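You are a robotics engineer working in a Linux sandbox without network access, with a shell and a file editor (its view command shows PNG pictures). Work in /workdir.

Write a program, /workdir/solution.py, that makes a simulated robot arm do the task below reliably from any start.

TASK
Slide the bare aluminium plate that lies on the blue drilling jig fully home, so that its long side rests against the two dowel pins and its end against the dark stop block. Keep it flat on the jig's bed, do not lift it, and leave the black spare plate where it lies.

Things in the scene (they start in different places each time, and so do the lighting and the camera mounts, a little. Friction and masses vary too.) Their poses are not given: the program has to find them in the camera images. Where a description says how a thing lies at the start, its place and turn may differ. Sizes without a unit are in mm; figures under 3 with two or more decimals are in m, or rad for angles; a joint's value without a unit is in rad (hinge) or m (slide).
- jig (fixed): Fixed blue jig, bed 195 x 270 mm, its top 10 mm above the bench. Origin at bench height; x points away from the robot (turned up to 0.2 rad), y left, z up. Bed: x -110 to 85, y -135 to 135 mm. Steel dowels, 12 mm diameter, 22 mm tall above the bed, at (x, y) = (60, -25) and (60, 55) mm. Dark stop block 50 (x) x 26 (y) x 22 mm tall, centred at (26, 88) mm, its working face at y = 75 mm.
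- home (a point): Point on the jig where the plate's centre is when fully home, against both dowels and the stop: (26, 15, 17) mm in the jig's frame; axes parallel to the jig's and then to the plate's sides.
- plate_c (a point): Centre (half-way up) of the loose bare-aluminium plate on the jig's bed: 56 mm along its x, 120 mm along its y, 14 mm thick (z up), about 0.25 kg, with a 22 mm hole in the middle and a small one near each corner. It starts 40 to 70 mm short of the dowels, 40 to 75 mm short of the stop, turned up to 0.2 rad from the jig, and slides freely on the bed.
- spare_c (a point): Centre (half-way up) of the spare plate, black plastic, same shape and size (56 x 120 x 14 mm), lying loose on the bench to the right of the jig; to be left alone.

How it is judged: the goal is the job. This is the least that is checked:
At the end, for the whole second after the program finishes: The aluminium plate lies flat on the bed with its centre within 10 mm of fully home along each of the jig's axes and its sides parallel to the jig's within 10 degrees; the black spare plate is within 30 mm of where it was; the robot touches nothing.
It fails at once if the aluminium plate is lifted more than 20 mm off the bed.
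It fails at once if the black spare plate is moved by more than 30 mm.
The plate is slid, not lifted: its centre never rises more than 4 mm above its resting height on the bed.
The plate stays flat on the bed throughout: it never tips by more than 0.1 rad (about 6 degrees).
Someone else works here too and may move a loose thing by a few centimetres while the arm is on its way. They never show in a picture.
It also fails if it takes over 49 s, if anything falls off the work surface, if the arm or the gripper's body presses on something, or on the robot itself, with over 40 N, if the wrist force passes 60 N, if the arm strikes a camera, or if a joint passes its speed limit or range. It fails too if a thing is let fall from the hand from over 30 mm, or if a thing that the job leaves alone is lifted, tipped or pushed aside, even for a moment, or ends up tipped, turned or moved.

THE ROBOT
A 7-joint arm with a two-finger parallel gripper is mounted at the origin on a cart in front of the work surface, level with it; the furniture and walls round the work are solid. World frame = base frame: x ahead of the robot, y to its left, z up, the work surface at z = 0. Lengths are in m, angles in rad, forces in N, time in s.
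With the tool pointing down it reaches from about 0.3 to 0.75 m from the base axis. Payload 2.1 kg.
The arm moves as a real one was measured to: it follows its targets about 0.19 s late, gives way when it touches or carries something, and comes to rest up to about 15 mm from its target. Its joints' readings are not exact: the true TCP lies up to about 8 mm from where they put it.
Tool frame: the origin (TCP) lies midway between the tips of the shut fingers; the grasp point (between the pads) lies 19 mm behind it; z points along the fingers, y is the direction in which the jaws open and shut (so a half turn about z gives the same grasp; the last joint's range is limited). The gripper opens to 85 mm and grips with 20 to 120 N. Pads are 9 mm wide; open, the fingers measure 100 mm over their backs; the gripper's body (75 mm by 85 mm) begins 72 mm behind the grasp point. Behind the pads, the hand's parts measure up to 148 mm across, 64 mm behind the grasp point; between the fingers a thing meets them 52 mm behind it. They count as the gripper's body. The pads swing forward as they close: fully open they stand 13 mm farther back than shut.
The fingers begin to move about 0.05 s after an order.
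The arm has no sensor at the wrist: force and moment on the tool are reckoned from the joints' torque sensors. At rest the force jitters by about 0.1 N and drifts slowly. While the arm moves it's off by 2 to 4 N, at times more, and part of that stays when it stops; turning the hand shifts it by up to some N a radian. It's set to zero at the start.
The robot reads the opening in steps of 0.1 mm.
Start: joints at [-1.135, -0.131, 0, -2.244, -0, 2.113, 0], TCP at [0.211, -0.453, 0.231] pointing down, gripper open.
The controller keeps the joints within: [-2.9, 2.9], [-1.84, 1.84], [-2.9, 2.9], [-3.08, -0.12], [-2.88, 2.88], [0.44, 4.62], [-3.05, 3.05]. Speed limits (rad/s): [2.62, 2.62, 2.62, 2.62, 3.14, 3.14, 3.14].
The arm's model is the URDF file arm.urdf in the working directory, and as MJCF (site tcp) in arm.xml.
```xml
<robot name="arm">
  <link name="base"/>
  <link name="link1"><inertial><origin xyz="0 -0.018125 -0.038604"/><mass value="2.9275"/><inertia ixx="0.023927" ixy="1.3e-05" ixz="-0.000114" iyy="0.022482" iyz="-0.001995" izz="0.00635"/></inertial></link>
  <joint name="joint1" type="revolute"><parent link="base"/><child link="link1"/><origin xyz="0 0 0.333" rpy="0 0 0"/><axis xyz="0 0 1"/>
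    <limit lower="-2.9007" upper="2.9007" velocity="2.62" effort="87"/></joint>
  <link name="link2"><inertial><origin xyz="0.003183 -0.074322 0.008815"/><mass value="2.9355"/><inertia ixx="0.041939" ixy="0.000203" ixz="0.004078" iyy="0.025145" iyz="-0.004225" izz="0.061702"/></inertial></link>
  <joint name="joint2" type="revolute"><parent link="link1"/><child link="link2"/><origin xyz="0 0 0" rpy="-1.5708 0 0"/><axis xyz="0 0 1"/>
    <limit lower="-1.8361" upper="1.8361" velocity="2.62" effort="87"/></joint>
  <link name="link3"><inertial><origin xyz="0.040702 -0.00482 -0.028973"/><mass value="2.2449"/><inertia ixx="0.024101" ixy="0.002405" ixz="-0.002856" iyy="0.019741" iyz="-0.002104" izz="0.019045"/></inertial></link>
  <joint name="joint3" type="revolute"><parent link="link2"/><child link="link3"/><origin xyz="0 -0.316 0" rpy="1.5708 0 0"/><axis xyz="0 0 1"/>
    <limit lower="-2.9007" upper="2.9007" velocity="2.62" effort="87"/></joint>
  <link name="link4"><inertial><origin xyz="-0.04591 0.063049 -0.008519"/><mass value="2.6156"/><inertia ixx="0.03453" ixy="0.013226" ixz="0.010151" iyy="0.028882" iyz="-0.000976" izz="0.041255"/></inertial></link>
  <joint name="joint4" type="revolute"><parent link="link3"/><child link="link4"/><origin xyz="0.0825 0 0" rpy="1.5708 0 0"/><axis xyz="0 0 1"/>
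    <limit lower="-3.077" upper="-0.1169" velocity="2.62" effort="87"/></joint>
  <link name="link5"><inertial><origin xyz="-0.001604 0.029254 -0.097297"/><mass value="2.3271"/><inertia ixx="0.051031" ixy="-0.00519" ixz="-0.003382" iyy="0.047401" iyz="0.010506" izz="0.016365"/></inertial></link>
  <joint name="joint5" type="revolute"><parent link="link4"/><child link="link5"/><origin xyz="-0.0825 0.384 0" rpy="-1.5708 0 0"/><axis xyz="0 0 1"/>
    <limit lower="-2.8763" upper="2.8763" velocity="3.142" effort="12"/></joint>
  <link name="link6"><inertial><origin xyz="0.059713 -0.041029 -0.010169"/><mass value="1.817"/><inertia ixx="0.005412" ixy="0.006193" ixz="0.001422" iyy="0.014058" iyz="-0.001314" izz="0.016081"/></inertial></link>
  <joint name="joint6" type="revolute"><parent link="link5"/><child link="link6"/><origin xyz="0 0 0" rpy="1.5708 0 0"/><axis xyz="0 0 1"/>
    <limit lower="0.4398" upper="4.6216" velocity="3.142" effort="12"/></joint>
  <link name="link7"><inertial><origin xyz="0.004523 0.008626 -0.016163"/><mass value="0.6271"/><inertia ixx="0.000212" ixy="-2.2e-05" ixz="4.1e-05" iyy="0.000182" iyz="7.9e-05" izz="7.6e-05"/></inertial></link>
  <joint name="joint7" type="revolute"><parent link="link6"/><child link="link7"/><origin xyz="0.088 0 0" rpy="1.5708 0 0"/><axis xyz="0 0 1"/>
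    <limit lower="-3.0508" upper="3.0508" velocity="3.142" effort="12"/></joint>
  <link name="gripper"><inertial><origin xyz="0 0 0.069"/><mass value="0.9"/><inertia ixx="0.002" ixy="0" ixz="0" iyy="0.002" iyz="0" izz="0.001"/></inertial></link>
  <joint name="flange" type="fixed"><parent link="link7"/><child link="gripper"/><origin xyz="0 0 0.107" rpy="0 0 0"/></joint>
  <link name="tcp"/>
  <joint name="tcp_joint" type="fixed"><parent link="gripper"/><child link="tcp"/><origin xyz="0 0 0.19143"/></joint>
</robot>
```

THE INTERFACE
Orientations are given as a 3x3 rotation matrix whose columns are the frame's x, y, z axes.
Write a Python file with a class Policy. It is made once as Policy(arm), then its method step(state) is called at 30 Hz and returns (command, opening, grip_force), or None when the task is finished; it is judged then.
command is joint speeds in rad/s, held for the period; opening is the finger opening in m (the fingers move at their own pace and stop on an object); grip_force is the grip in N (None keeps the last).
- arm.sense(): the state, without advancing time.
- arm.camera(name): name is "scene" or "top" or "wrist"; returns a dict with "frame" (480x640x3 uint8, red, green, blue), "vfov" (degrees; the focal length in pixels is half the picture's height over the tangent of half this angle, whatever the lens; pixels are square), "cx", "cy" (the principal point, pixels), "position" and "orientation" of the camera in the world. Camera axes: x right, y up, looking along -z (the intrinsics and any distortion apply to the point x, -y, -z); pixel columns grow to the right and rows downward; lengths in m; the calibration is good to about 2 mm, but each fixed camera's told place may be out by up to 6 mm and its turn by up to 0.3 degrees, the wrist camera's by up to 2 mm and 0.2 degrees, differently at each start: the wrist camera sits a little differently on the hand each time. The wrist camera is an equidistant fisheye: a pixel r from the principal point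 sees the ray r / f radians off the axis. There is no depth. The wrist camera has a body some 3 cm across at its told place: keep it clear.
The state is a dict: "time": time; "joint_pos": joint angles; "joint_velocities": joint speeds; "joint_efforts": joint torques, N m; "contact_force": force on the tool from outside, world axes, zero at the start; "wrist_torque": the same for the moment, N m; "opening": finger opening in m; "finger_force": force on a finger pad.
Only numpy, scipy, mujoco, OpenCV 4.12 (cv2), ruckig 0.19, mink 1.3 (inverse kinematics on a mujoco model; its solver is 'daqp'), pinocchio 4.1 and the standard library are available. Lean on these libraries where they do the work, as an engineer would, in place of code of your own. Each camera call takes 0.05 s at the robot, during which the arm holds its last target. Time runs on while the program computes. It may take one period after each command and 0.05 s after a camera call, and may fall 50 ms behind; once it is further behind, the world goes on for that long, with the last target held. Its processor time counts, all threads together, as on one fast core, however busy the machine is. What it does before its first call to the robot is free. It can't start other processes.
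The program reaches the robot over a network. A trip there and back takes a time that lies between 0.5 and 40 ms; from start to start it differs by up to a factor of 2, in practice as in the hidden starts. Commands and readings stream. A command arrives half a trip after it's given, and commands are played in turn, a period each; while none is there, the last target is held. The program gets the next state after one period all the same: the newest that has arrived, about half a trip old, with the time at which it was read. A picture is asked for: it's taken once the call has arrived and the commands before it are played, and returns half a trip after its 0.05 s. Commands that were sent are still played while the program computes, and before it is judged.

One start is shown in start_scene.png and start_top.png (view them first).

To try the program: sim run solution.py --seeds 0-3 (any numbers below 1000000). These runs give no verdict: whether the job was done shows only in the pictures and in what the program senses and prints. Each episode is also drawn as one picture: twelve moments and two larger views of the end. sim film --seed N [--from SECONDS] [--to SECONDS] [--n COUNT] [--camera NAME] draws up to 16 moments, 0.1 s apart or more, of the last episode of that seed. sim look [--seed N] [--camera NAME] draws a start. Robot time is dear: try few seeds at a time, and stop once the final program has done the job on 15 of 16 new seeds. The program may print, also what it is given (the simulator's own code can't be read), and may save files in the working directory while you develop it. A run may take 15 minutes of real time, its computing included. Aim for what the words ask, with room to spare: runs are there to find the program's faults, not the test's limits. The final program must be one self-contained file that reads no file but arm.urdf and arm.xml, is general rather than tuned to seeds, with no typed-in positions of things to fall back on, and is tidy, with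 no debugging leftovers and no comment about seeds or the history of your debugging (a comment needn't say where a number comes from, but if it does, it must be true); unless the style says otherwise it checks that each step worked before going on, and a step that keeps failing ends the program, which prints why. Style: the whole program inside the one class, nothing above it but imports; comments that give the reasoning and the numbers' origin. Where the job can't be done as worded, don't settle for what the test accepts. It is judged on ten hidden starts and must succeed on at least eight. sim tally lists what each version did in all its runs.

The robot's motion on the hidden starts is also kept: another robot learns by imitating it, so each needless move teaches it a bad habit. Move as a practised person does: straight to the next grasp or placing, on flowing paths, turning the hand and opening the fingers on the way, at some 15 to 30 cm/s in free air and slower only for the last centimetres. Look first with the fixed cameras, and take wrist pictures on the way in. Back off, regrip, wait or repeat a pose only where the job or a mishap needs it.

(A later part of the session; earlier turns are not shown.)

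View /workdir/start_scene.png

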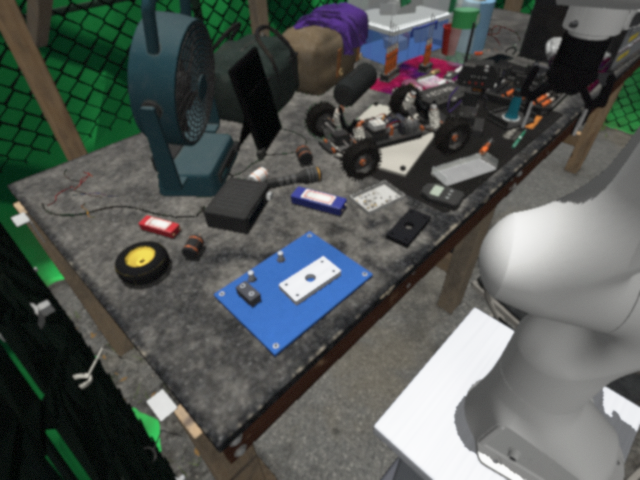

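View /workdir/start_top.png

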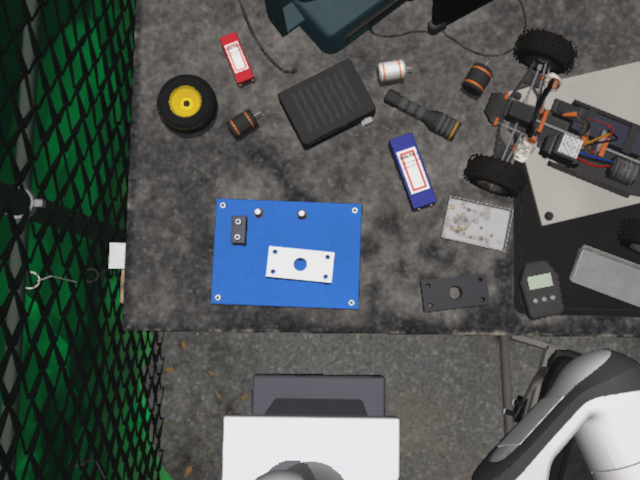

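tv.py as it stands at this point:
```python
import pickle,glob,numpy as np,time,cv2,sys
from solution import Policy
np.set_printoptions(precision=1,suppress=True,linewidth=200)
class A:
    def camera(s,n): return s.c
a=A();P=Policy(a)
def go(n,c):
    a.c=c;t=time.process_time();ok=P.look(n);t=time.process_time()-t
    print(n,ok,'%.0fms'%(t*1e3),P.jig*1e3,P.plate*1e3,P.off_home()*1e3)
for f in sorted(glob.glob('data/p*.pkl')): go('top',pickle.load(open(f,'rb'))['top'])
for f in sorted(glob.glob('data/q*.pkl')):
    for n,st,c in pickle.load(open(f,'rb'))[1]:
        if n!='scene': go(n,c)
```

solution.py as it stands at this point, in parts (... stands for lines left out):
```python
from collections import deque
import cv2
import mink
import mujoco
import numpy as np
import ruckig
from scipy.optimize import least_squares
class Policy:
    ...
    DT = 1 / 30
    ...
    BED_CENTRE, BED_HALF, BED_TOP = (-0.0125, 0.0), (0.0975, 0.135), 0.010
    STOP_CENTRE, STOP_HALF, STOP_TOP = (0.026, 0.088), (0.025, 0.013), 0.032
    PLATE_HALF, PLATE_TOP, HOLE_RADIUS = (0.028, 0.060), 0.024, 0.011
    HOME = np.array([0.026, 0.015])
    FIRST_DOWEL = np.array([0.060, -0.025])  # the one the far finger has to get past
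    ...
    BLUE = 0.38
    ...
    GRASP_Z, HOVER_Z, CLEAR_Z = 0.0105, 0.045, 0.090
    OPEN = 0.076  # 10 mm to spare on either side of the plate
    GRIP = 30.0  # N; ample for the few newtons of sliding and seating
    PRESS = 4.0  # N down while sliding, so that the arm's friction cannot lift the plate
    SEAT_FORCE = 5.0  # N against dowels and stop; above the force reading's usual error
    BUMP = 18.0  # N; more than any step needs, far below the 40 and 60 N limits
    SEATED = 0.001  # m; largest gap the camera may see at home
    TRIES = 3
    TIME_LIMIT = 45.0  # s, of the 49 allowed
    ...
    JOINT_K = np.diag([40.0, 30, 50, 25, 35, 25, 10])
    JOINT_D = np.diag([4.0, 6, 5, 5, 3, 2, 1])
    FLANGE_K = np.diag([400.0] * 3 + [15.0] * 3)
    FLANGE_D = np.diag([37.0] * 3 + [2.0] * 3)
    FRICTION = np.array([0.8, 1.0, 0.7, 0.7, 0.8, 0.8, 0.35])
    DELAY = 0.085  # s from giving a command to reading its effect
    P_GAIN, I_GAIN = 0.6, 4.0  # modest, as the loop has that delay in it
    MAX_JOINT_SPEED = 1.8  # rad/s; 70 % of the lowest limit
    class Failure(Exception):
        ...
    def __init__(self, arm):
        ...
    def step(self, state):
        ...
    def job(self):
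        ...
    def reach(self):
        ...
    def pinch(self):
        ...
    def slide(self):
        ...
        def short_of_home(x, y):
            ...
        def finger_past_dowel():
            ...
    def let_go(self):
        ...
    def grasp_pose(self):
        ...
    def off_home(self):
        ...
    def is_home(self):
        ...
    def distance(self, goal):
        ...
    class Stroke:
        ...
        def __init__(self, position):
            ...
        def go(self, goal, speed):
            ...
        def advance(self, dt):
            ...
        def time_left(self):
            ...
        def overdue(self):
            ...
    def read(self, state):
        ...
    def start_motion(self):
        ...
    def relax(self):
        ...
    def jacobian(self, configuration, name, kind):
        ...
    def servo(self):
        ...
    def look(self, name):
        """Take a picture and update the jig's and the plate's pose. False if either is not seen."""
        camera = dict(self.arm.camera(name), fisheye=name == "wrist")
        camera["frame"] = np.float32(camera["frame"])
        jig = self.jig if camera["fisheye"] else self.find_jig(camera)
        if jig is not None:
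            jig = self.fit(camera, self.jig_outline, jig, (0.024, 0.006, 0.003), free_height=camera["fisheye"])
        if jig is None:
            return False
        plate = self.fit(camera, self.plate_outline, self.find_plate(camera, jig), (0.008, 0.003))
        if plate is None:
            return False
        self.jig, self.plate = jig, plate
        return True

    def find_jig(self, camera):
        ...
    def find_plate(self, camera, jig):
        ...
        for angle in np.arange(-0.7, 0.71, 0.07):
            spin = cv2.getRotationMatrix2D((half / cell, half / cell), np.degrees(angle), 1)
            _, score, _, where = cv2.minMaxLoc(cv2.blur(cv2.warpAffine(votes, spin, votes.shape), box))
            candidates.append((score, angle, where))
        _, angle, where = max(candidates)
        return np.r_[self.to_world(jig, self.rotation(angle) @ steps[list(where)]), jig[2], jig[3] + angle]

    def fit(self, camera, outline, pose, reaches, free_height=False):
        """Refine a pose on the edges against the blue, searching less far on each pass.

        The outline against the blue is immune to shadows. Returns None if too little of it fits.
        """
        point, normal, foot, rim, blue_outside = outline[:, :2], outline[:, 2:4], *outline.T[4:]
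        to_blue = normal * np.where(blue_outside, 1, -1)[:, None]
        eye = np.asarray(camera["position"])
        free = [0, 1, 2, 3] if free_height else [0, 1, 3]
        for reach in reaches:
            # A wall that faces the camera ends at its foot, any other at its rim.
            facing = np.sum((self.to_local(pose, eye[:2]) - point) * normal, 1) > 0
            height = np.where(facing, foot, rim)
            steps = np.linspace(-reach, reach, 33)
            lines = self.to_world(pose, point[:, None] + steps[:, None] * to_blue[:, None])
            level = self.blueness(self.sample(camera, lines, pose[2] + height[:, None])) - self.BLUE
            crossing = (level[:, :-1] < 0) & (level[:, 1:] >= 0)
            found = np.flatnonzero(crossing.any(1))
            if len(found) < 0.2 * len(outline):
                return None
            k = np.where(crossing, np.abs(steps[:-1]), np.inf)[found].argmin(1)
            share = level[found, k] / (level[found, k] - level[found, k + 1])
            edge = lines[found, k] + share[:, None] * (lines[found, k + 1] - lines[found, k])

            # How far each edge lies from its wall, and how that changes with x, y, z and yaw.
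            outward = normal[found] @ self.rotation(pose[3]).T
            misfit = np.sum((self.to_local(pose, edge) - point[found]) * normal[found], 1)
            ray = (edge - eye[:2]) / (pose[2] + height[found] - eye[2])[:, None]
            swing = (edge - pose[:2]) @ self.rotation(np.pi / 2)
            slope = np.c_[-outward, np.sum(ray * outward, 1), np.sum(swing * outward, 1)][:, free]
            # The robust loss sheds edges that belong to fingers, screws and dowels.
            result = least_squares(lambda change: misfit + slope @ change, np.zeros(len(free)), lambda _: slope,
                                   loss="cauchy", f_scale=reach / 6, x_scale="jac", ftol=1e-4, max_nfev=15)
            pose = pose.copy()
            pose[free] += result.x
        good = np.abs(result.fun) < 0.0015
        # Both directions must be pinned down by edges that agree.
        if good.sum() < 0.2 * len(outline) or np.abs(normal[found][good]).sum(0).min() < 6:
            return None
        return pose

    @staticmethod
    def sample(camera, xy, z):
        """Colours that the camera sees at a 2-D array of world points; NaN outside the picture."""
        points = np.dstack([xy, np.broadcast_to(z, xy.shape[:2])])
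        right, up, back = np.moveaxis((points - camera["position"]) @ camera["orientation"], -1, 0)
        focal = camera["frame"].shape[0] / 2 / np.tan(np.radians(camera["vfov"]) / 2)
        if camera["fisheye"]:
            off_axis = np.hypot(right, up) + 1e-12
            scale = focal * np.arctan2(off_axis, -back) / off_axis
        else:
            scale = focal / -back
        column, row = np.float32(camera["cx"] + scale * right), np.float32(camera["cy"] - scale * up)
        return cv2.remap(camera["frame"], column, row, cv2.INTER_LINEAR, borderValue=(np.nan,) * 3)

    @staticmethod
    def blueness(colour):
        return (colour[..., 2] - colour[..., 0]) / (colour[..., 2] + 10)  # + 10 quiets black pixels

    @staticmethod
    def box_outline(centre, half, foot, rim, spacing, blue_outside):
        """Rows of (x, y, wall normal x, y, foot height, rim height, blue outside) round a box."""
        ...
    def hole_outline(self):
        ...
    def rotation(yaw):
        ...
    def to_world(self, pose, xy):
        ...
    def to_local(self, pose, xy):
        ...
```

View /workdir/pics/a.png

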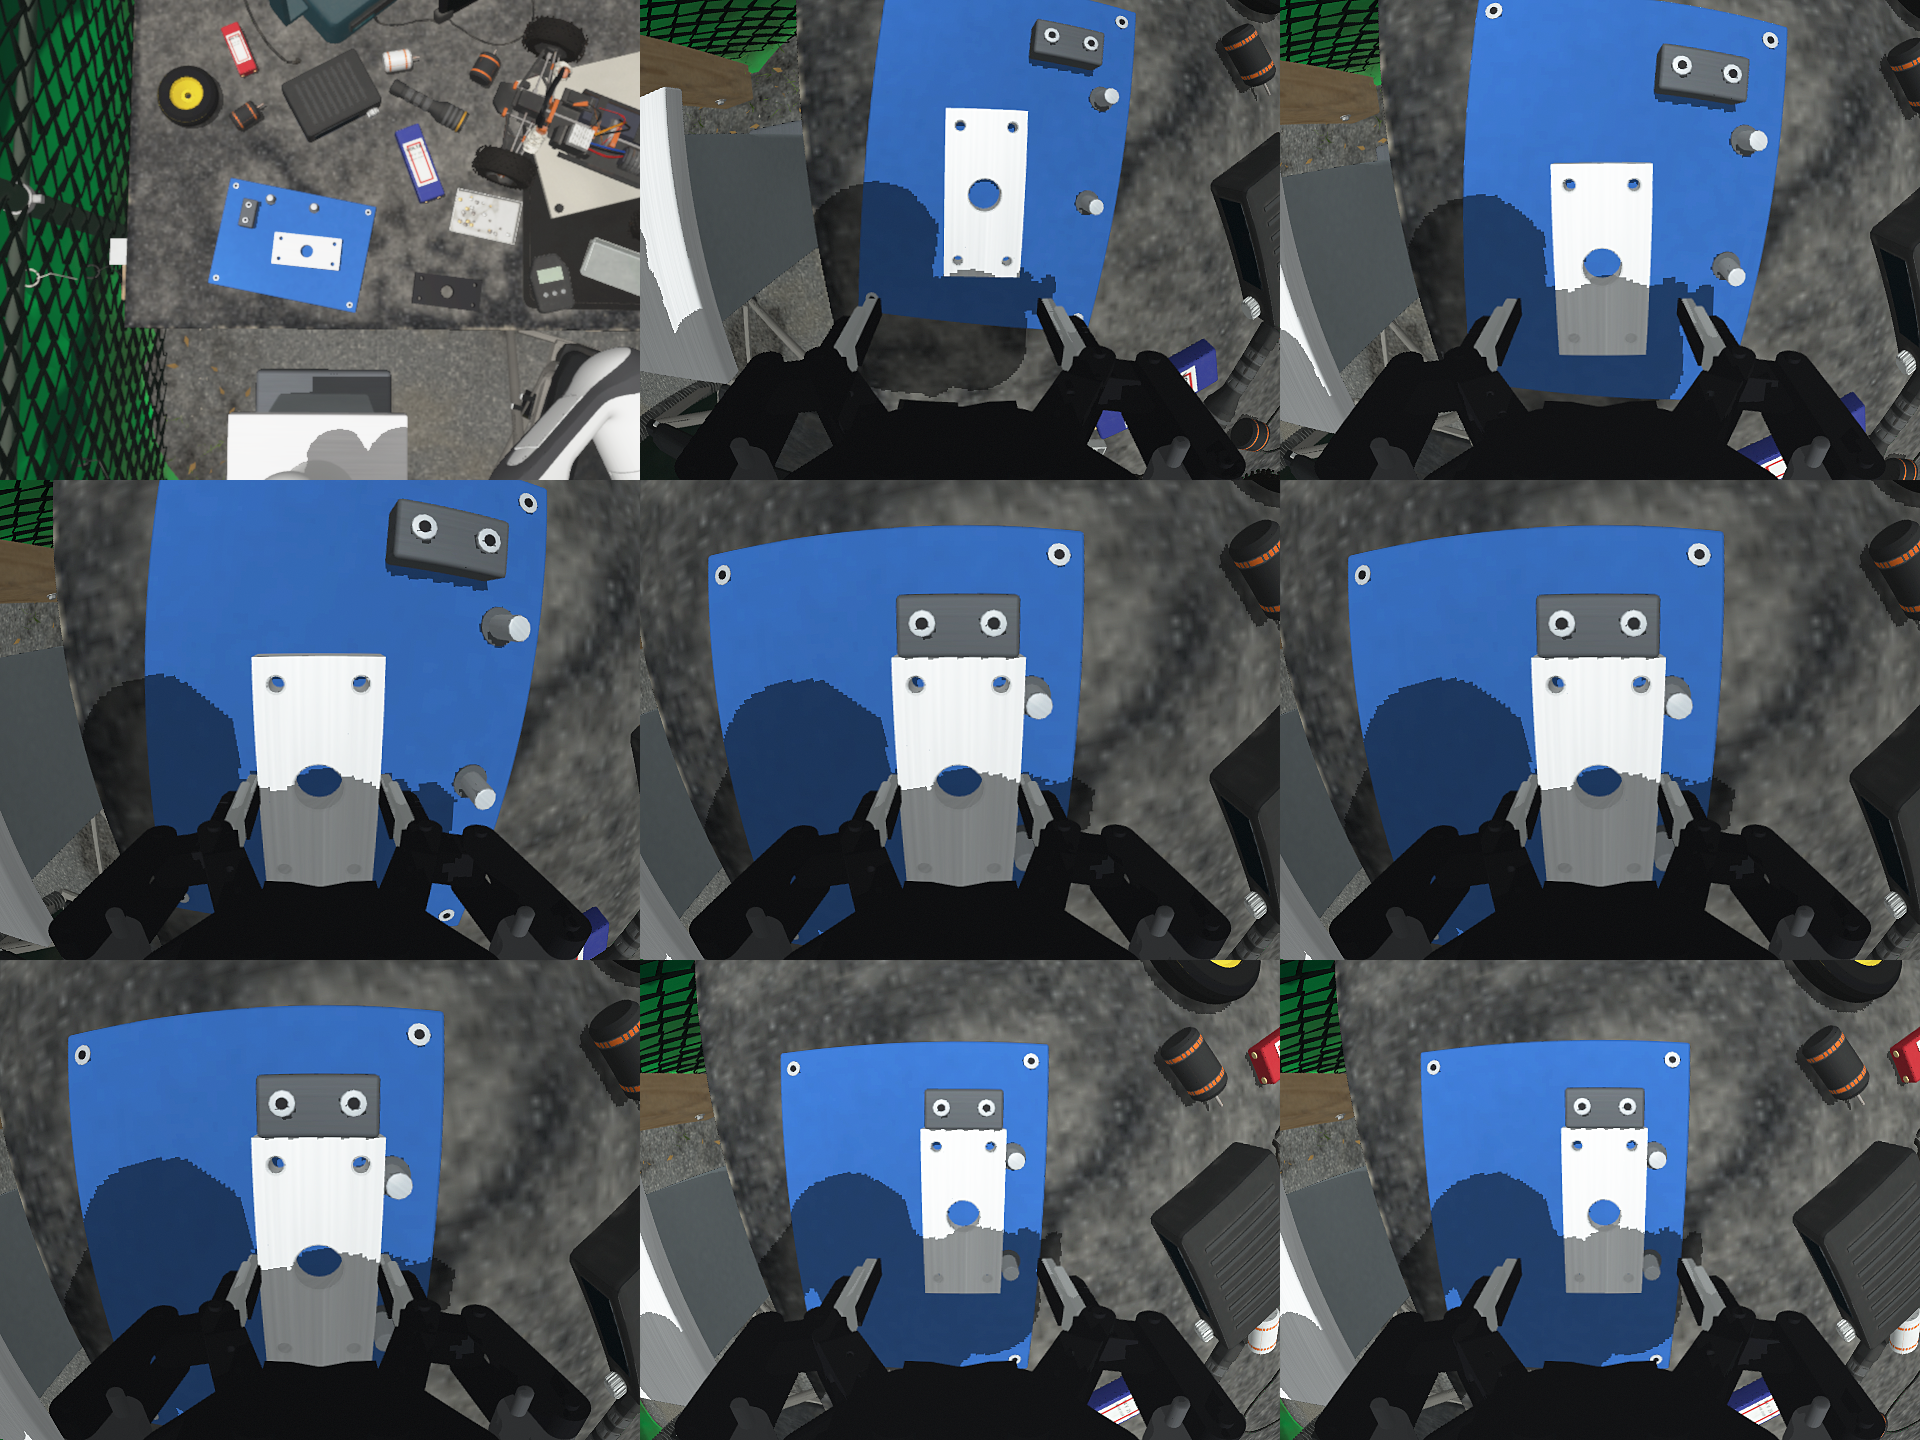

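```bash
cd /workdir; cat > id3.py <<'E'
import pickle,glob,numpy as np,mujoco
from scipy.optimize import least_squares
np.set_printoptions(precision=3,suppress=True,linewidth=200)
m=mujoco.MjModel.from_xml_path('arm.xml');d=mujoco.MjData(m); m.opt.timestep=.002; m.opt.gravity[:]=0
lim=np.array([2.62]*4+[3.14]*3)
runs=[]
for f in sorted(glob.glob('data/q*.pkl')):
    log,_=pickle.load(open(f,'rb')); t=np.array([l[0]['time'] for l in log]);q=np.array([l[0]['joint_pos'] for l in log]);c=np.array([l[1] for l in log])
    vel=(c[0]-q[0])*30; c=c-(vel-np.clip(vel,-lim,lim))/30; runs.append((t,q,c))
log,_=pickle.load(open(sorted(glob.glob('data/r*'))[0],'rb')); log=[l for l in log if l['st']['time']<3.4]
runs.append((np.array([l['st']['time'] for l in log]),np.array([l['st']['joint_pos'] for l in log]),np.array([l['target'] for l in log])))
Kq=np.array([40.,30,50,25,35,25,10]);Dq=np.array([4.,6,5,5,3,2,1]);gid=m.body('gripper').id
def sim(run,p,T=7):
    t,q,c=run; delay,kx,dx,ms=p[:4]; fr=p[4:11]
    # command i is given just before the state i+1 is read
    tt=np.c_[t[1:]-1/30,t[1:]-1e-6].ravel()+delay; cc=np.stack([np.vstack([q[:1],c[:-2]]),c[:-1]],1).reshape(-1,7)
    mujoco.mj_resetData(m,d); d.qpos[:]=q[0]; m.dof_frictionloss[:]=fr; m.dof_armature[:]=np.array([.175,.14,.111,.136,.0451,.0313,.0281])*ms
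    m.dof_solimp[:,:2]=.99; m.dof_solref[:,0]=.004
    ts=np.arange(0,min(T,t[-1]),.002); tg=np.array([np.interp(ts,tt,x) for x in cc.T]).T; out=[]; J=np.zeros((6,7)); K=np.array([kx]*3+[15]*3);D=np.array([dx]*3+[2]*3)
    for g in tg:
        mujoco.mj_step1(m,d); mujoco.mj_jacBody(m,d,J[:3],J[3:],gid); e=g-d.qpos
        d.qfrc_applied[:]=Kq*e-Dq*d.qvel+J.T@(K*(J@e)-D*(J@d.qvel))+d.qfrc_bias; mujoco.mj_step2(m,d); out.append(d.qpos.copy())
    out=np.array(out); s=t<ts[-1]
    return np.array([np.interp(t[s],ts,x) for x in out.T]).T-q[s]
p0=np.array([.05,400,37,1,.8,1,.7,.7,.8,.8,.35])
for r in runs:
    print(sim(r,p0).std(0)*1e3)
    x=least_squares(lambda p:sim(r,p*p0).ravel(),np.ones(11),diff_step=.03,bounds=(.02,5),max_nfev=10).x*p0
    print(x,sim(r,x).std(0)*1e3)
E
python id3.py
```

```text
[5.552 5.236 5.51  6.281 3.892 2.378 9.985]
[  0.085 389.759  31.92    0.076   0.913   0.376   0.507   0.945   0.904   0.78    0.355] [2.824 6.793 1.593 4.333 0.348 2.644 2.196]
[5.663 5.834 6.085 6.964 4.527 2.517 9.418]
[  0.084 368.416  30.336   0.073   0.927   0.374   0.538   0.965   0.93    0.783   0.358] [3.267 7.123 1.82  4.5   0.522 2.686 2.523]
[ 4.529 10.138  7.367  9.324  5.468  1.399 11.457]
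[  0.08  394.11   33.256   0.072   1.164   0.692   0.684   1.443   0.896   0.675   0.404] [1.644 6.353 3.756 6.17  0.802 4.425 1.783]
WARNING: Nan, Inf or huge value in QACC at DOF 6. The simulation is unstable. Time = 0.2340.

WARNING: Nan, Inf or huge value in QACC at DOF 6. The simulation is unstable. Time = 1.2360.

WARNING: Nan, Inf or huge value in QACC at DOF 6. The simulation is unstable. Time = 0.2800.

WARNING: Nan, Inf or huge value in QACC at DOF 6. The simulation is unstable. Time = 0.9460.

WARNING: Nan, Inf or huge value in QACC at DOF 6. The simulation is unstable. Time = 0.3220.

WARNING: Nan, Inf or huge value in QACC at DOF 6. The simulation is unstable. Time = 0.3200.

WARNING: Nan, Inf or huge value in QACC at DOF 6. The simulation is unstable. Time = 0.4900.
```

```bash
cd /workdir; sed -i 's/p0=np.array(\[.05,/p0=np.array([.08,/; s/bounds=(.02,5),max_nfev=10/bounds=(.4,3),max_nfev=15/' id3.py; cat >> id3.py <<'E'
    print((sim(r,x)[::6]*1e3).round(1))
E
sed -i 's/^for r in runs:/for r in runs[1:]:/' id3.py; python id3.py
```

```text
[3.363 4.665 2.839 3.397 2.681 1.327 2.648]
[  0.083 389.704  33.342   0.4     0.934   0.4     0.551   0.988   0.932   0.79    0.363] [3.221 7.231 1.825 4.58  0.579 2.707 2.467]
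[[  0.    0.    0.    0.    0.    0.    0. ]
 [  5.4  -1.5  -6.1  -2.5  -0.3  -0.    1.7]
 [ -2.   -9.6  -3.8  -5.6   1.2  -0.   -2.3]
 [ -4.2 -13.2  -2.5  -8.    1.8  -0.1  -2.7]
 [ -6.2 -15.   -0.8 -10.5   1.2  -0.2  -2.3]
 [ -7.8 -18.1  -1.2 -12.    1.1  -3.1  -3.5]
 [ -8.5 -21.5  -2.8 -13.9   1.1  -4.2  -4.7]
 [ -7.4 -24.2  -4.  -15.6  -0.   -5.2  -5.1]
 [ -3.9 -25.3  -3.2 -16.    1.9  -6.3  -3.8]
 [  0.6 -16.4  -1.7 -12.1   2.   -4.6   0.5]
 [  3.3  -9.6  -0.9 -12.    0.9  -0.8   3.5]
 [  3.4  -5.   -0.3  -8.9   0.5   0.6   3.9]
 [  1.9  -2.9  -0.1  -6.9   0.5   2.    2.7]
 [  0.4  -3.5  -0.1  -6.6   0.6   2.7   1.4]
 [ -0.1  -5.8   0.1  -7.4   0.6   2.7   1.1]
 [ -0.1  -6.2   0.5  -7.7   0.5   2.8   1.4]
 [ -0.1  -6.2   0.5  -7.6   0.6   2.8   1.4]
 [ -0.   -6.2   0.4  -7.6   0.6   2.9   1.5]
 [ -0.2  -6.7   0.6  -7.6   0.6   2.    1.4]
 [  0.9  -6.7  -0.3  -5.3   0.5  -1.5   1.6]
 [  3.9  -2.9  -2.3  -0.7   1.7  -4.7   2.1]
 [  5.2   1.2  -3.3  -0.2   1.7  -3.    2.2]
 [  1.9   2.4  -1.3  -0.2   1.6  -0.9   2.3]
 [ -1.4   0.8   1.1  -0.2   1.6  -0.5   2.3]
 [ -2.    0.4   1.7  -0.2   1.5  -0.5   2.3]
 [ -2.    0.2   1.8  -0.2   1.5  -0.5   2.4]
 [ -2.1   0.2   1.8  -0.2   1.5  -0.5   2.4]
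 [ -2.    0.2   1.4  -1.1   1.4  -0.1   2.5]
 [ -1.2  -1.1   0.3  -5.6   1.4   0.1   2.5]
 [  0.1  -5.   -0.3  -8.    1.3   0.1   2.5]
 [  0.6  -5.3  -0.3  -8.3   1.3   1.6   3.2]
 [  0.3  -3.9   0.1  -8.3   1.3   4.    3.7]
 [ -0.7  -3.7   0.8  -7.9   1.3   4.    3.1]
 [ -1.5  -4.3   1.6  -7.9   1.2   3.4   2.7]]
[1.943 6.858 4.972 5.184 2.215 1.172 3.301]
[  0.077 406.925  36.391   0.4     1.186   0.722   0.705   1.476   0.9     0.688   0.423] [1.539 6.512 3.872 6.281 0.833 4.545 1.911]
[[  0.    0.    0.    0.    0.    0.    0. ]
 [  0.   -0.1  -2.4   1.1   0.3  -0.7  -0.9]
 [  2.7  -5.9  -7.9  -0.7  -0.1  -4.6  -0.6]
 [ -1.3 -15.3  -6.9  -7.6  -0.7  -5.7  -0.6]
 [ -3.9 -20.2  -6.5 -11.   -0.9  -5.5  -1.9]
 [ -2.4 -18.5  -6.2  -8.6   0.7  -5.8  -2.1]
 [ -1.6 -16.3  -4.3  -6.7   1.6  -6.2  -0. ]
 [ -1.  -12.5  -1.7  -5.3   2.   -5.1   1.9]
 [ -0.8  -9.6   0.8  -9.7   2.    1.4   2.8]
 [ -0.8 -11.4   2.8 -16.9   1.4   6.3   3.9]
 [  0.  -10.3   3.7 -15.6   0.2   7.7   4.1]
 [ -2.1 -10.4   2.5 -14.6   0.9   7.4  -0.4]
 [ -1.4  -7.1   1.5  -5.8   0.8   0.8  -1.1]
 [ -2.3  -2.6   1.7   1.7   1.2  -2.4  -1. ]
 [ -2.6  -1.8   2.4   1.9   0.2  -2.2   0.5]
 [ -0.2  -0.2   0.6   1.9   0.4  -1.2  -0.2]
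 [ -0.6  -0.1   0.4  -1.6   1.1   2.2  -0.9]]
```

```bash
cd /workdir; python - <<'E'
s=open('solution.py').read()
a=s.index('    def fit(self'); b=s.index('    @staticmethod\n    def sample')
s=s[:a]+'''    def fit(self, camera, outline, pose, reaches, level=False):
        """Refine a pose on the edges against the blue, searching less far on each pass.

        The outline against the blue is immune to shadows. With `level`, the fit also finds the
        height, and tilts the camera about the TCP, as the joint readings misjudge both.
        Returns None if too little of the outline fits.
        """
        point, normal, foot, rim, blue_outside = outline[:, :2], outline[:, 2:4], *outline.T[4:]
        to_blue = normal * np.where(blue_outside, 1, -1)[:, None]
        free = [0, 1, 2, 3, 4, 5] if level else [0, 1, 3]
        tcp = self.pose[:3]
        for reach in reaches:
            # A wall that faces the camera ends at its foot, any other at its rim.
            eye = np.asarray(camera["position"])
            facing = np.sum((self.to_local(pose, eye[:2]) - point) * normal, 1) > 0
            height = pose[2] + np.where(facing, foot, rim)
            steps = np.linspace(-reach, reach, 33)
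            lines = self.to_world(pose, point[:, None] + steps[:, None] * to_blue[:, None])
            blue = self.blueness(self.sample(camera, lines, height[:, None])) - self.BLUE
            crossing = (blue[:, :-1] < 0) & (blue[:, 1:] >= 0)
            found = np.flatnonzero(crossing.any(1))
            if len(found) < 0.2 * len(outline):
                return None
            k = np.where(crossing, np.abs(steps[:-1]), np.inf)[found].argmin(1)
            share = blue[found, k] / (blue[found, k] - blue[found, k + 1])
            edge = np.c_[lines[found, k] + share[:, None] * (lines[found, k + 1] - lines[found, k]), height[found]]

            # How far each edge lies from its wall, and how that changes with x, y, z, yaw and tilt.
            misfit = np.sum((self.to_local(pose, edge[:, :2]) - point[found]) * normal[found], 1)
            outward = normal[found] @ self.rotation(pose[3]).T
            sight = np.c_[outward, np.sum((edge - eye)[:, :2] * outward, 1) / (eye - edge)[:, 2]]
            slope = np.c_[-sight, -np.cross(edge - pose[:3], np.c_[outward, 0 * misfit])[:, 2],
                          np.cross(edge - tcp, sight)[:, :2]][:, free]
            # The robust loss sheds edges that belong to fingers, screws and dowels.
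            result = least_squares(lambda x: misfit + slope @ x, np.zeros(len(free)), lambda _: slope,
                                   loss="cauchy", f_scale=reach / 6, x_scale="jac", ftol=1e-4, max_nfev=15)
            change = np.zeros(6)
            change[free] = result.x
            pose = pose + change[:4]
            tilt = cv2.Rodrigues(np.r_[change[4:], 0])[0]
            camera.update(position=tcp + tilt @ (eye - tcp), orientation=tilt @ camera["orientation"])
        self.dbg=(outline[found],result.fun)
        good = np.abs(result.fun) < 0.0015
        # Both directions must be pinned down by edges that agree.
        if good.sum() < 0.2 * len(outline) or np.abs(normal[found][good]).sum(0).min() < 6:
            return None
        return pose

'''+s[b:]
s=s.replace('free_height=camera','level=camera')
open('solution.py','w').write(s)
E
cat > tv.py <<'E'
import pickle,glob,numpy as np,time,cv2,sys
from solution import Policy
np.set_printoptions(precision=1,suppress=True,linewidth=250)
class A:
    def camera(s,n): return s.c
class Q(Policy):
    def fit(s,cam,o,*a,**k):
        R=cam['orientation'].copy(); r=super().fit(cam,o,*a,**k)
        if r is not None and hasattr(s,'dbg'):
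            oo,f=s.dbg; d={}
            for row,x in zip(oo,f): d.setdefault((row[6],row[5],)+((round(row[2]),round(row[3])) if np.hypot(*row[:2])>.012 else (0,0)),[]).append(x)
            s.txt+=' '.join('%s:%.2f(%d)'%({(1,0):'+x',(-1,0):'-x',(0,1):'+y',(0,-1):'-y',(0,0):'o'}[k[2:]],np.median(v)*1e3,len(v)) for k,v in sorted(d.items()))+' | '
        if k.get('level'): s.tilt=cv2.Rodrigues(cam['orientation']@R.T)[0].ravel()[:2]*1e3
        return r
a=A();P=Q(a);P.tilt=0
def go(n,st,c):
    P.txt='';P.read(st);a.c=c;t=time.process_time();ok=P.look(n);t=time.process_time()-t
    print(n,ok,'%.0fms'%(t*1e3),'z%.0f'%(P.pose[2]*1e3),P.jig*1e3,P.plate*1e3,'off',P.off_home()*1e3,'tilt',P.tilt)
    if '-v' in sys.argv: print('      ',P.txt)
for f in sorted(glob.glob(sys.argv[1])):
    for n,st,c in pickle.load(open(f,'rb'))[1]:
        if n!='scene': go(n,st,c)
E
python tv.py 'data/[qr]*' -v
```

```text
top True 66ms z232 [490.2  44.9   0.  180.3] [464.7  -6.    0.  152.3] off [-60.2 -60.5 -28. ] tilt 0
       -x:-0.43(34) -y:-0.37(24) +y:-0.51(24) +x:-0.39(34) -x:-1.01(7) -y:-0.86(15) +y:-0.39(15) +x:-0.45(7) | -x:0.96(38) -y:0.47(17) o:0.25(32) +y:1.51(17) +x:0.67(38) | 
wrist True 40ms z127 [492.8  35.7   2.3 203.7] [467.9 -15.6   2.3 166.1] off [-60.7 -60.2 -37.5] tilt [13.9 10.5]
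       -x:-0.01(34) -y:0.06(22) +y:0.04(8) +x:-0.05(31) -x:-1.04(7) -y:-1.15(15) +y:-0.21(15) +x:-0.21(7) | -x:0.49(38) -y:1.24(17) o:-0.09(32) +y:0.16(17) +x:0.59(38) | 
wrist True 38ms z126 [493.   35.7   2.3 203.7] [468.  -15.7   2.3 169. ] off [-60.9 -60.2 -34.7] tilt [14.   9.4]
       -x:-0.01(34) -y:0.06(22) +y:0.01(9) +x:-0.07(31) -x:-0.94(7) -y:-1.12(15) +y:-0.20(15) +x:-0.17(7) | -x:0.44(38) -y:1.18(17) o:-0.11(32) +y:0.30(17) +x:0.60(38) | 
wrist True 37ms z52 [494.1  36.5   2.7 205.8] [469.  -15.2   2.7 170.2] off [-61.2 -60.5 -35.6] tilt [12.6  8.9]
       -x:-0.00(31) -y:0.14(5) +y:-0.05(10) +x:-0.01(31) -x:-0.59(7) -y:-1.07(15) +y:-0.16(15) +x:-0.31(7) | -x:0.40(38) -y:1.08(17) o:-0.42(32) +y:0.32(17) +x:0.58(38) | 
wrist True 36ms z66 [495.6  34.8   2.6 205.3] [470.5 -16.9   2.6 171.1] off [-61.1 -60.5 -34.2] tilt [13.5 11.8]
       -x:0.01(25) -y:0.14(1) +y:-0.00(24) +x:0.03(20) -x:-0.05(7) -y:-0.10(15) +y:-0.10(15) +x:-0.20(7) | -x:0.46(16) o:-0.23(15) +y:0.07(17) +x:0.10(32) | 
wrist True 35ms z122 [495.8  33.9   2.2 203.6] [470.4 -17.9   2.2 166.2] off [-61.4 -60.6 -37.5] tilt [14.2 10.2]
       -x:0.04(29) -y:-2.77(2) +y:-0.01(24) +x:0.03(27) -x:-0.10(7) -y:-0.19(15) +y:-0.19(15) +x:-0.23(7) | -x:0.43(27) -y:1.30(4) o:-0.37(32) +y:0.16(17) +x:0.25(26) | 
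top True 50ms z232 [ 467.7   46.2    0.  -197.3] [ 443.4   22.4    0.  -105.5] off [-45.2 -43.1  91.8] tilt [14.2 10.2]
       -x:0.01(34) -y:0.22(24) +y:0.21(24) +x:0.01(34) -x:-1.37(7) -y:-0.52(15) +y:-0.48(15) +x:-0.32(7) | -x:0.95(38) -y:1.39(17) o:0.49(32) +y:1.36(17) +x:0.97(38) | 
wrist True 38ms z122 [ 464.5   43.7    2.6 -169.6] [440.6  19.    2.6 -77.3] off [-45.4 -43.3  92.3] tilt [14.2  7.6]
       -x:-0.00(32) -y:0.05(21) +y:0.03(10) +x:-0.02(31) -x:-0.88(7) -y:-0.69(15) +y:-0.27(15) +x:-0.23(7) | -x:0.67(38) -y:0.90(17) o:-0.45(32) +y:0.41(17) +x:0.38(38) | 
wrist True 37ms z121 [ 464.8   43.6    2.6 -169.1] [440.7  18.7   2.6 -78.5] off [-45.5 -43.6  90.6] tilt [13.6  6.6]
       -x:0.01(32) -y:0.01(21) +y:0.01(12) +x:0.00(30) -x:-0.81(7) -y:-0.61(15) +y:-0.33(15) +x:-0.21(7) | -x:0.50(38) -y:0.52(17) o:-0.42(32) +y:0.57(17) +x:0.42(38) | 
wrist True 39ms z52 [ 466.    44.1    2.8 -167.2] [441.7  19.2   2.8 -75.9] off [-45.9 -43.6  91.3] tilt [10.   5.6]
       -x:0.03(27) -y:-0.05(4) +y:-0.04(19) +x:0.04(24) -x:-0.55(7) -y:-0.56(15) +y:-0.27(15) +x:-0.49(7) | -x:0.50(38) -y:0.77(17) o:-0.44(32) +y:0.35(17) +x:0.37(38) | 
wrist True 39ms z66 [ 467.4   42.6    2.8 -168.3] [443.3  17.9   2.8 -70.8] off [-45.6 -43.5  97.5] tilt [11.  10.5]
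       -x:0.00(29) -y:0.08(4) +y:0.12(24) +x:0.01(20) -x:-0.21(7) -y:-0.04(15) +y:-0.26(15) +x:-0.28(7) | -x:0.59(22) -y:1.18(6) +y:0.07(17) +x:0.24(33) | 
wrist True 39ms z120 [ 467.5   41.7    2.6 -169.6] [442.8  17.2   2.6 -83.2] off [-46.1 -43.3  86.4] tilt [12.5  9.9]
       -x:-0.02(34) -y:0.03(5) +y:0.15(24) +x:-0.01(20) -x:-0.12(7) -y:-0.09(15) +y:-0.46(15) +x:-0.36(7) | -x:0.32(38) o:-0.21(32) +y:0.09(17) +x:0.58(29) | 
top True 68ms z232 [ 467.7   46.2    0.  -197.3] [ 443.4   22.4    0.  -105.5] off [-45.2 -43.1  91.8] tilt [12.5  9.9]
       -x:0.01(34) -y:0.22(24) +y:0.21(24) +x:0.01(34) -x:-1.37(7) -y:-0.52(15) +y:-0.48(15) +x:-0.32(7) | -x:0.95(38) -y:1.39(17) o:0.49(32) +y:1.36(17) +x:0.97(38) | 
wrist True 39ms z111 [ 463.8   43.9    2.6 -169.5] [439.9  19.    2.6 -76.7] off [-45.4 -43.6  92.7] tilt [13.2  9.6]
       -x:0.03(30) -y:-0.03(16) +y:-0.06(5) +x:-0.02(33) -x:-0.96(7) -y:-1.17(15) +y:-0.23(15) +x:-0.20(7) | -x:0.42(38) -y:0.41(17) o:-0.36(32) +y:1.05(17) +x:0.42(38) | 
wrist True 37ms z59 [ 465.6   44.7    3.  -167.5] [441.4  19.8   3.  -76.5] off [-45.7 -43.6  91. ] tilt [11.2  9.6]
       -x:-0.00(28) -y:0.04(16) +y:0.01(11) +x:0.01(28) -x:-0.68(7) -y:-0.57(15) +y:-0.24(15) +x:-0.28(7) | -x:0.48(38) -y:0.87(17) o:-0.47(32) +y:0.36(17) +x:0.44(38) | 
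wrist True 36ms z10 [ 466.3   45.7    3.3 -166.8] [442.4  21.    3.3 -74.5] off [-45.5 -43.4  92.2] tilt [5.4 3.9]
       -x:0.04(23) -y:-0.01(5) +y:0.03(2) +x:0.03(27) -x:-0.31(7) -y:-0.42(15) +y:-0.45(15) +x:-0.61(7) | -x:0.46(33) o:-0.34(32) +y:0.04(17) +x:0.43(33) | 
wrist True 38ms z14 [ 467.3   44.4    3.6 -166.5] [ 494.5   53.     3.6 -165.1] off [-0.5 -2.   1.5] tilt [3.3 8.1]
       -x:0.00(24) -y:-0.81(2) +y:0.05(24) +x:0.00(19) -x:-0.12(7) +y:-0.09(15) +x:-0.23(7) | -x:0.63(32) o:-0.59(32) +x:1.49(21) | 
wrist True 37ms z14 [ 467.3   44.5    3.6 -166.7] [ 494.6   53.1    3.6 -164.4] off [-0.5 -1.9  2.2] tilt [3.6 8.5]
       -x:0.00(24) -y:-0.88(2) +y:0.05(24) +x:0.01(19) -x:-0.15(7) +y:-0.08(15) +x:-0.22(7) | -x:0.66(32) o:-0.55(32) +x:1.47(21) | 
wrist True 38ms z14 [ 467.3   44.5    3.6 -166.6] [ 494.6   53.2    3.6 -164.2] off [-0.5 -1.9  2.4] tilt [3.6 8.4]
       -x:-0.00(24) -y:-0.89(2) +y:0.05(24) +x:0.00(19) -x:-0.14(7) +y:-0.08(15) +x:-0.22(7) | -x:0.66(32) o:-0.54(32) +x:1.46(21) | 
wrist True 38ms z99 [ 466.8   43.4    3.2 -169.5] [ 494.3   52.5    3.2 -166.6] off [-0.4 -1.3  2.8] tilt [5.6 8.7]
       -x:-0.03(27) -y:-2.80(5) +y:0.09(24) +x:-0.00(34) -x:-0.19(7) +y:-0.14(15) +x:-0.34(7) | -x:0.31(38) -y:0.14(17) o:-0.31(32) +x:0.62(26) | 
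wrist True 39ms z99 [ 466.7   43.3    3.2 -169.3] [ 494.2   52.5    3.2 -166.6] off [-0.4 -1.3  2.7] tilt [5.1 9.3]
       -x:-0.02(27) -y:-3.44(6) +y:0.09(24) +x:-0.02(34) -x:-0.19(7) +y:-0.13(15) +x:-0.31(7) | -x:0.30(38) -y:0.13(17) o:-0.43(32) +x:0.65(26) | 
wrist True 35ms z56 [ 466.9   43.8    3.3 -168. ] [ 494.4   52.9    3.3 -168.2] off [-0.4 -1.5 -0.3] tilt [5.3 7.9]
       -x:-0.05(28) -y:0.21(3) +y:0.09(24) +x:-0.02(26) -x:-0.10(7) +y:-0.12(15) +x:-0.28(7) | -x:0.27(38) -y:0.21(17) o:-0.24(32) +x:0.73(27) | 
wrist True 37ms z10 [ 467.1   44.2    3.5 -166.8] [ 494.9   53.8    3.5 -166.7] off [-0.2 -0.8  0.1] tilt [4.  8.1]
       -x:0.01(24) -y:0.02(1) +y:0.03(24) +x:0.01(18) -x:-0.17(7) +y:-0.05(15) +x:-0.24(7) | -x:0.21(32) o:-0.54(32) +x:0.75(20) | 
wrist True 36ms z11 [ 467.2   44.3    3.6 -167.1] [ 494.5   53.8    3.6 -165.2] off [-0.7 -1.1  1.9] tilt [4.1 8.2]
       -x:-0.01(24) -y:-1.18(2) +y:0.04(24) +x:-0.00(19) -x:-0.15(7) +y:-0.07(15) +x:-0.23(7) | -x:0.16(32) o:-0.47(32) +x:1.07(19) | 
wrist True 38ms z11 [ 467.2   44.3    3.6 -167. ] [ 494.5   53.7    3.6 -165. ] off [-0.7 -1.2  2. ] tilt [4.  8.5]
       -x:-0.02(24) -y:-1.16(2) +y:0.04(24) +x:0.01(19) -x:-0.14(7) +y:-0.07(15) +x:-0.23(7) | -x:0.16(32) o:-0.44(32) +x:1.06(19) | 
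wrist True 38ms z11 [ 467.3   44.3    3.6 -166.8] [ 494.5   53.7    3.6 -165. ] off [-0.7 -1.2  1.8] tilt [3.6 8.3]
       -x:-0.02(24) -y:-1.16(2) +y:0.03(24) +x:0.01(19) -x:-0.14(7) +y:-0.06(15) +x:-0.24(7) | -x:0.16(32) o:-0.46(32) +x:1.04(19) | 
wrist True 37ms z89 [ 467.    43.3    2.9 -168.6] [ 494.6   52.4    2.9 -168.5] off [-0.3 -1.4  0.2] tilt [3.  6.6]
       -x:0.02(27) -y:-0.55(4) +y:0.06(24) +x:0.04(32) -x:-0.09(7) +y:-0.12(15) +x:-0.32(7) | -x:0.31(38) -y:0.19(17) o:-0.31(32) +x:0.73(26) | 
wrist True 38ms z89 [ 466.8   43.3    3.1 -168.9] [ 494.5   52.5    3.1 -167.9] off [-0.2 -1.4  1. ] tilt [3.4 8.6]
       -x:0.02(28) -y:-1.29(3) +y:0.02(24) +x:0.07(34) -x:-0.14(7) +y:-0.08(15) +x:-0.33(7) | -x:0.32(38) -y:0.16(17) o:-0.30(32) +x:0.66(26) | 
wrist True 34ms z56 [ 466.9   43.7    3.3 -168. ] [ 494.5   52.9    3.3 -166.8] off [-0.3 -1.3  1.2] tilt [4.7 8. ]
       -x:-0.04(27) -y:0.30(3) +y:0.10(24) +x:0.00(28) -x:-0.13(7) +y:-0.11(15) +x:-0.31(7) | -x:0.29(38) -y:0.21(17) o:-0.12(32) +x:0.69(27) | 
wrist True 34ms z10 [ 466.8   44.1    3.4 -166.9] [ 494.5   54.     3.4 -167.3] off [-0.3 -0.7 -0.4] tilt [4.5 7.2]
       -x:0.00(24) -y:0.05(1) +y:0.04(24) +x:0.01(18) -x:-0.17(7) +y:-0.06(15) +x:-0.25(7) | -x:0.19(33) o:-0.56(32) +x:0.80(19) | 
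wrist True 30ms z11 [ 467.3   44.4    3.7 -166.9] [ 494.8   54.     3.7 -166.4] off [-0.5 -1.   0.5] tilt [4.2 8.5]
       -x:-0.01(24) -y:0.12(1) +y:0.05(24) +x:0.02(18) -x:-0.14(7) +y:-0.09(15) +x:-0.23(7) | -x:0.18(32) o:-0.38(32) +x:0.95(19) | 
wrist True 24ms z11 [ 467.3   44.4    3.7 -166.9] [ 494.9   54.     3.7 -166.5] off [-0.4 -1.   0.5] tilt [4.4 8.6]
       -x:-0.01(24) -y:0.14(1) +y:0.06(24) +x:0.02(18) -x:-0.14(7) +y:-0.09(15) +x:-0.25(7) | -x:0.19(32) o:-0.42(32) +x:0.95(19) | 
wrist True 24ms z11 [ 467.3   44.4    3.7 -167. ] [ 494.9   54.     3.7 -166.4] off [-0.4 -1.   0.5] tilt [4.4 8.6]
       -x:-0.02(24) -y:0.14(1) +y:0.05(24) +x:0.02(18) -x:-0.14(7) +y:-0.09(15) +x:-0.25(7) | -x:0.19(32) o:-0.43(32) +x:0.96(19) | 
wrist True 23ms z99 [ 466.6   43.5    3.2 -169.4] [ 494.3   52.8    3.2 -167.5] off [-0.3 -1.2  1.9] tilt [6.2 9.6]
       -x:-0.04(27) -y:-0.55(6) +y:0.08(24) +x:0.02(34) -x:-0.22(7) +y:-0.09(15) +x:-0.29(7) | -x:0.31(38) -y:0.12(17) o:-0.34(32) +x:0.65(26) |
```

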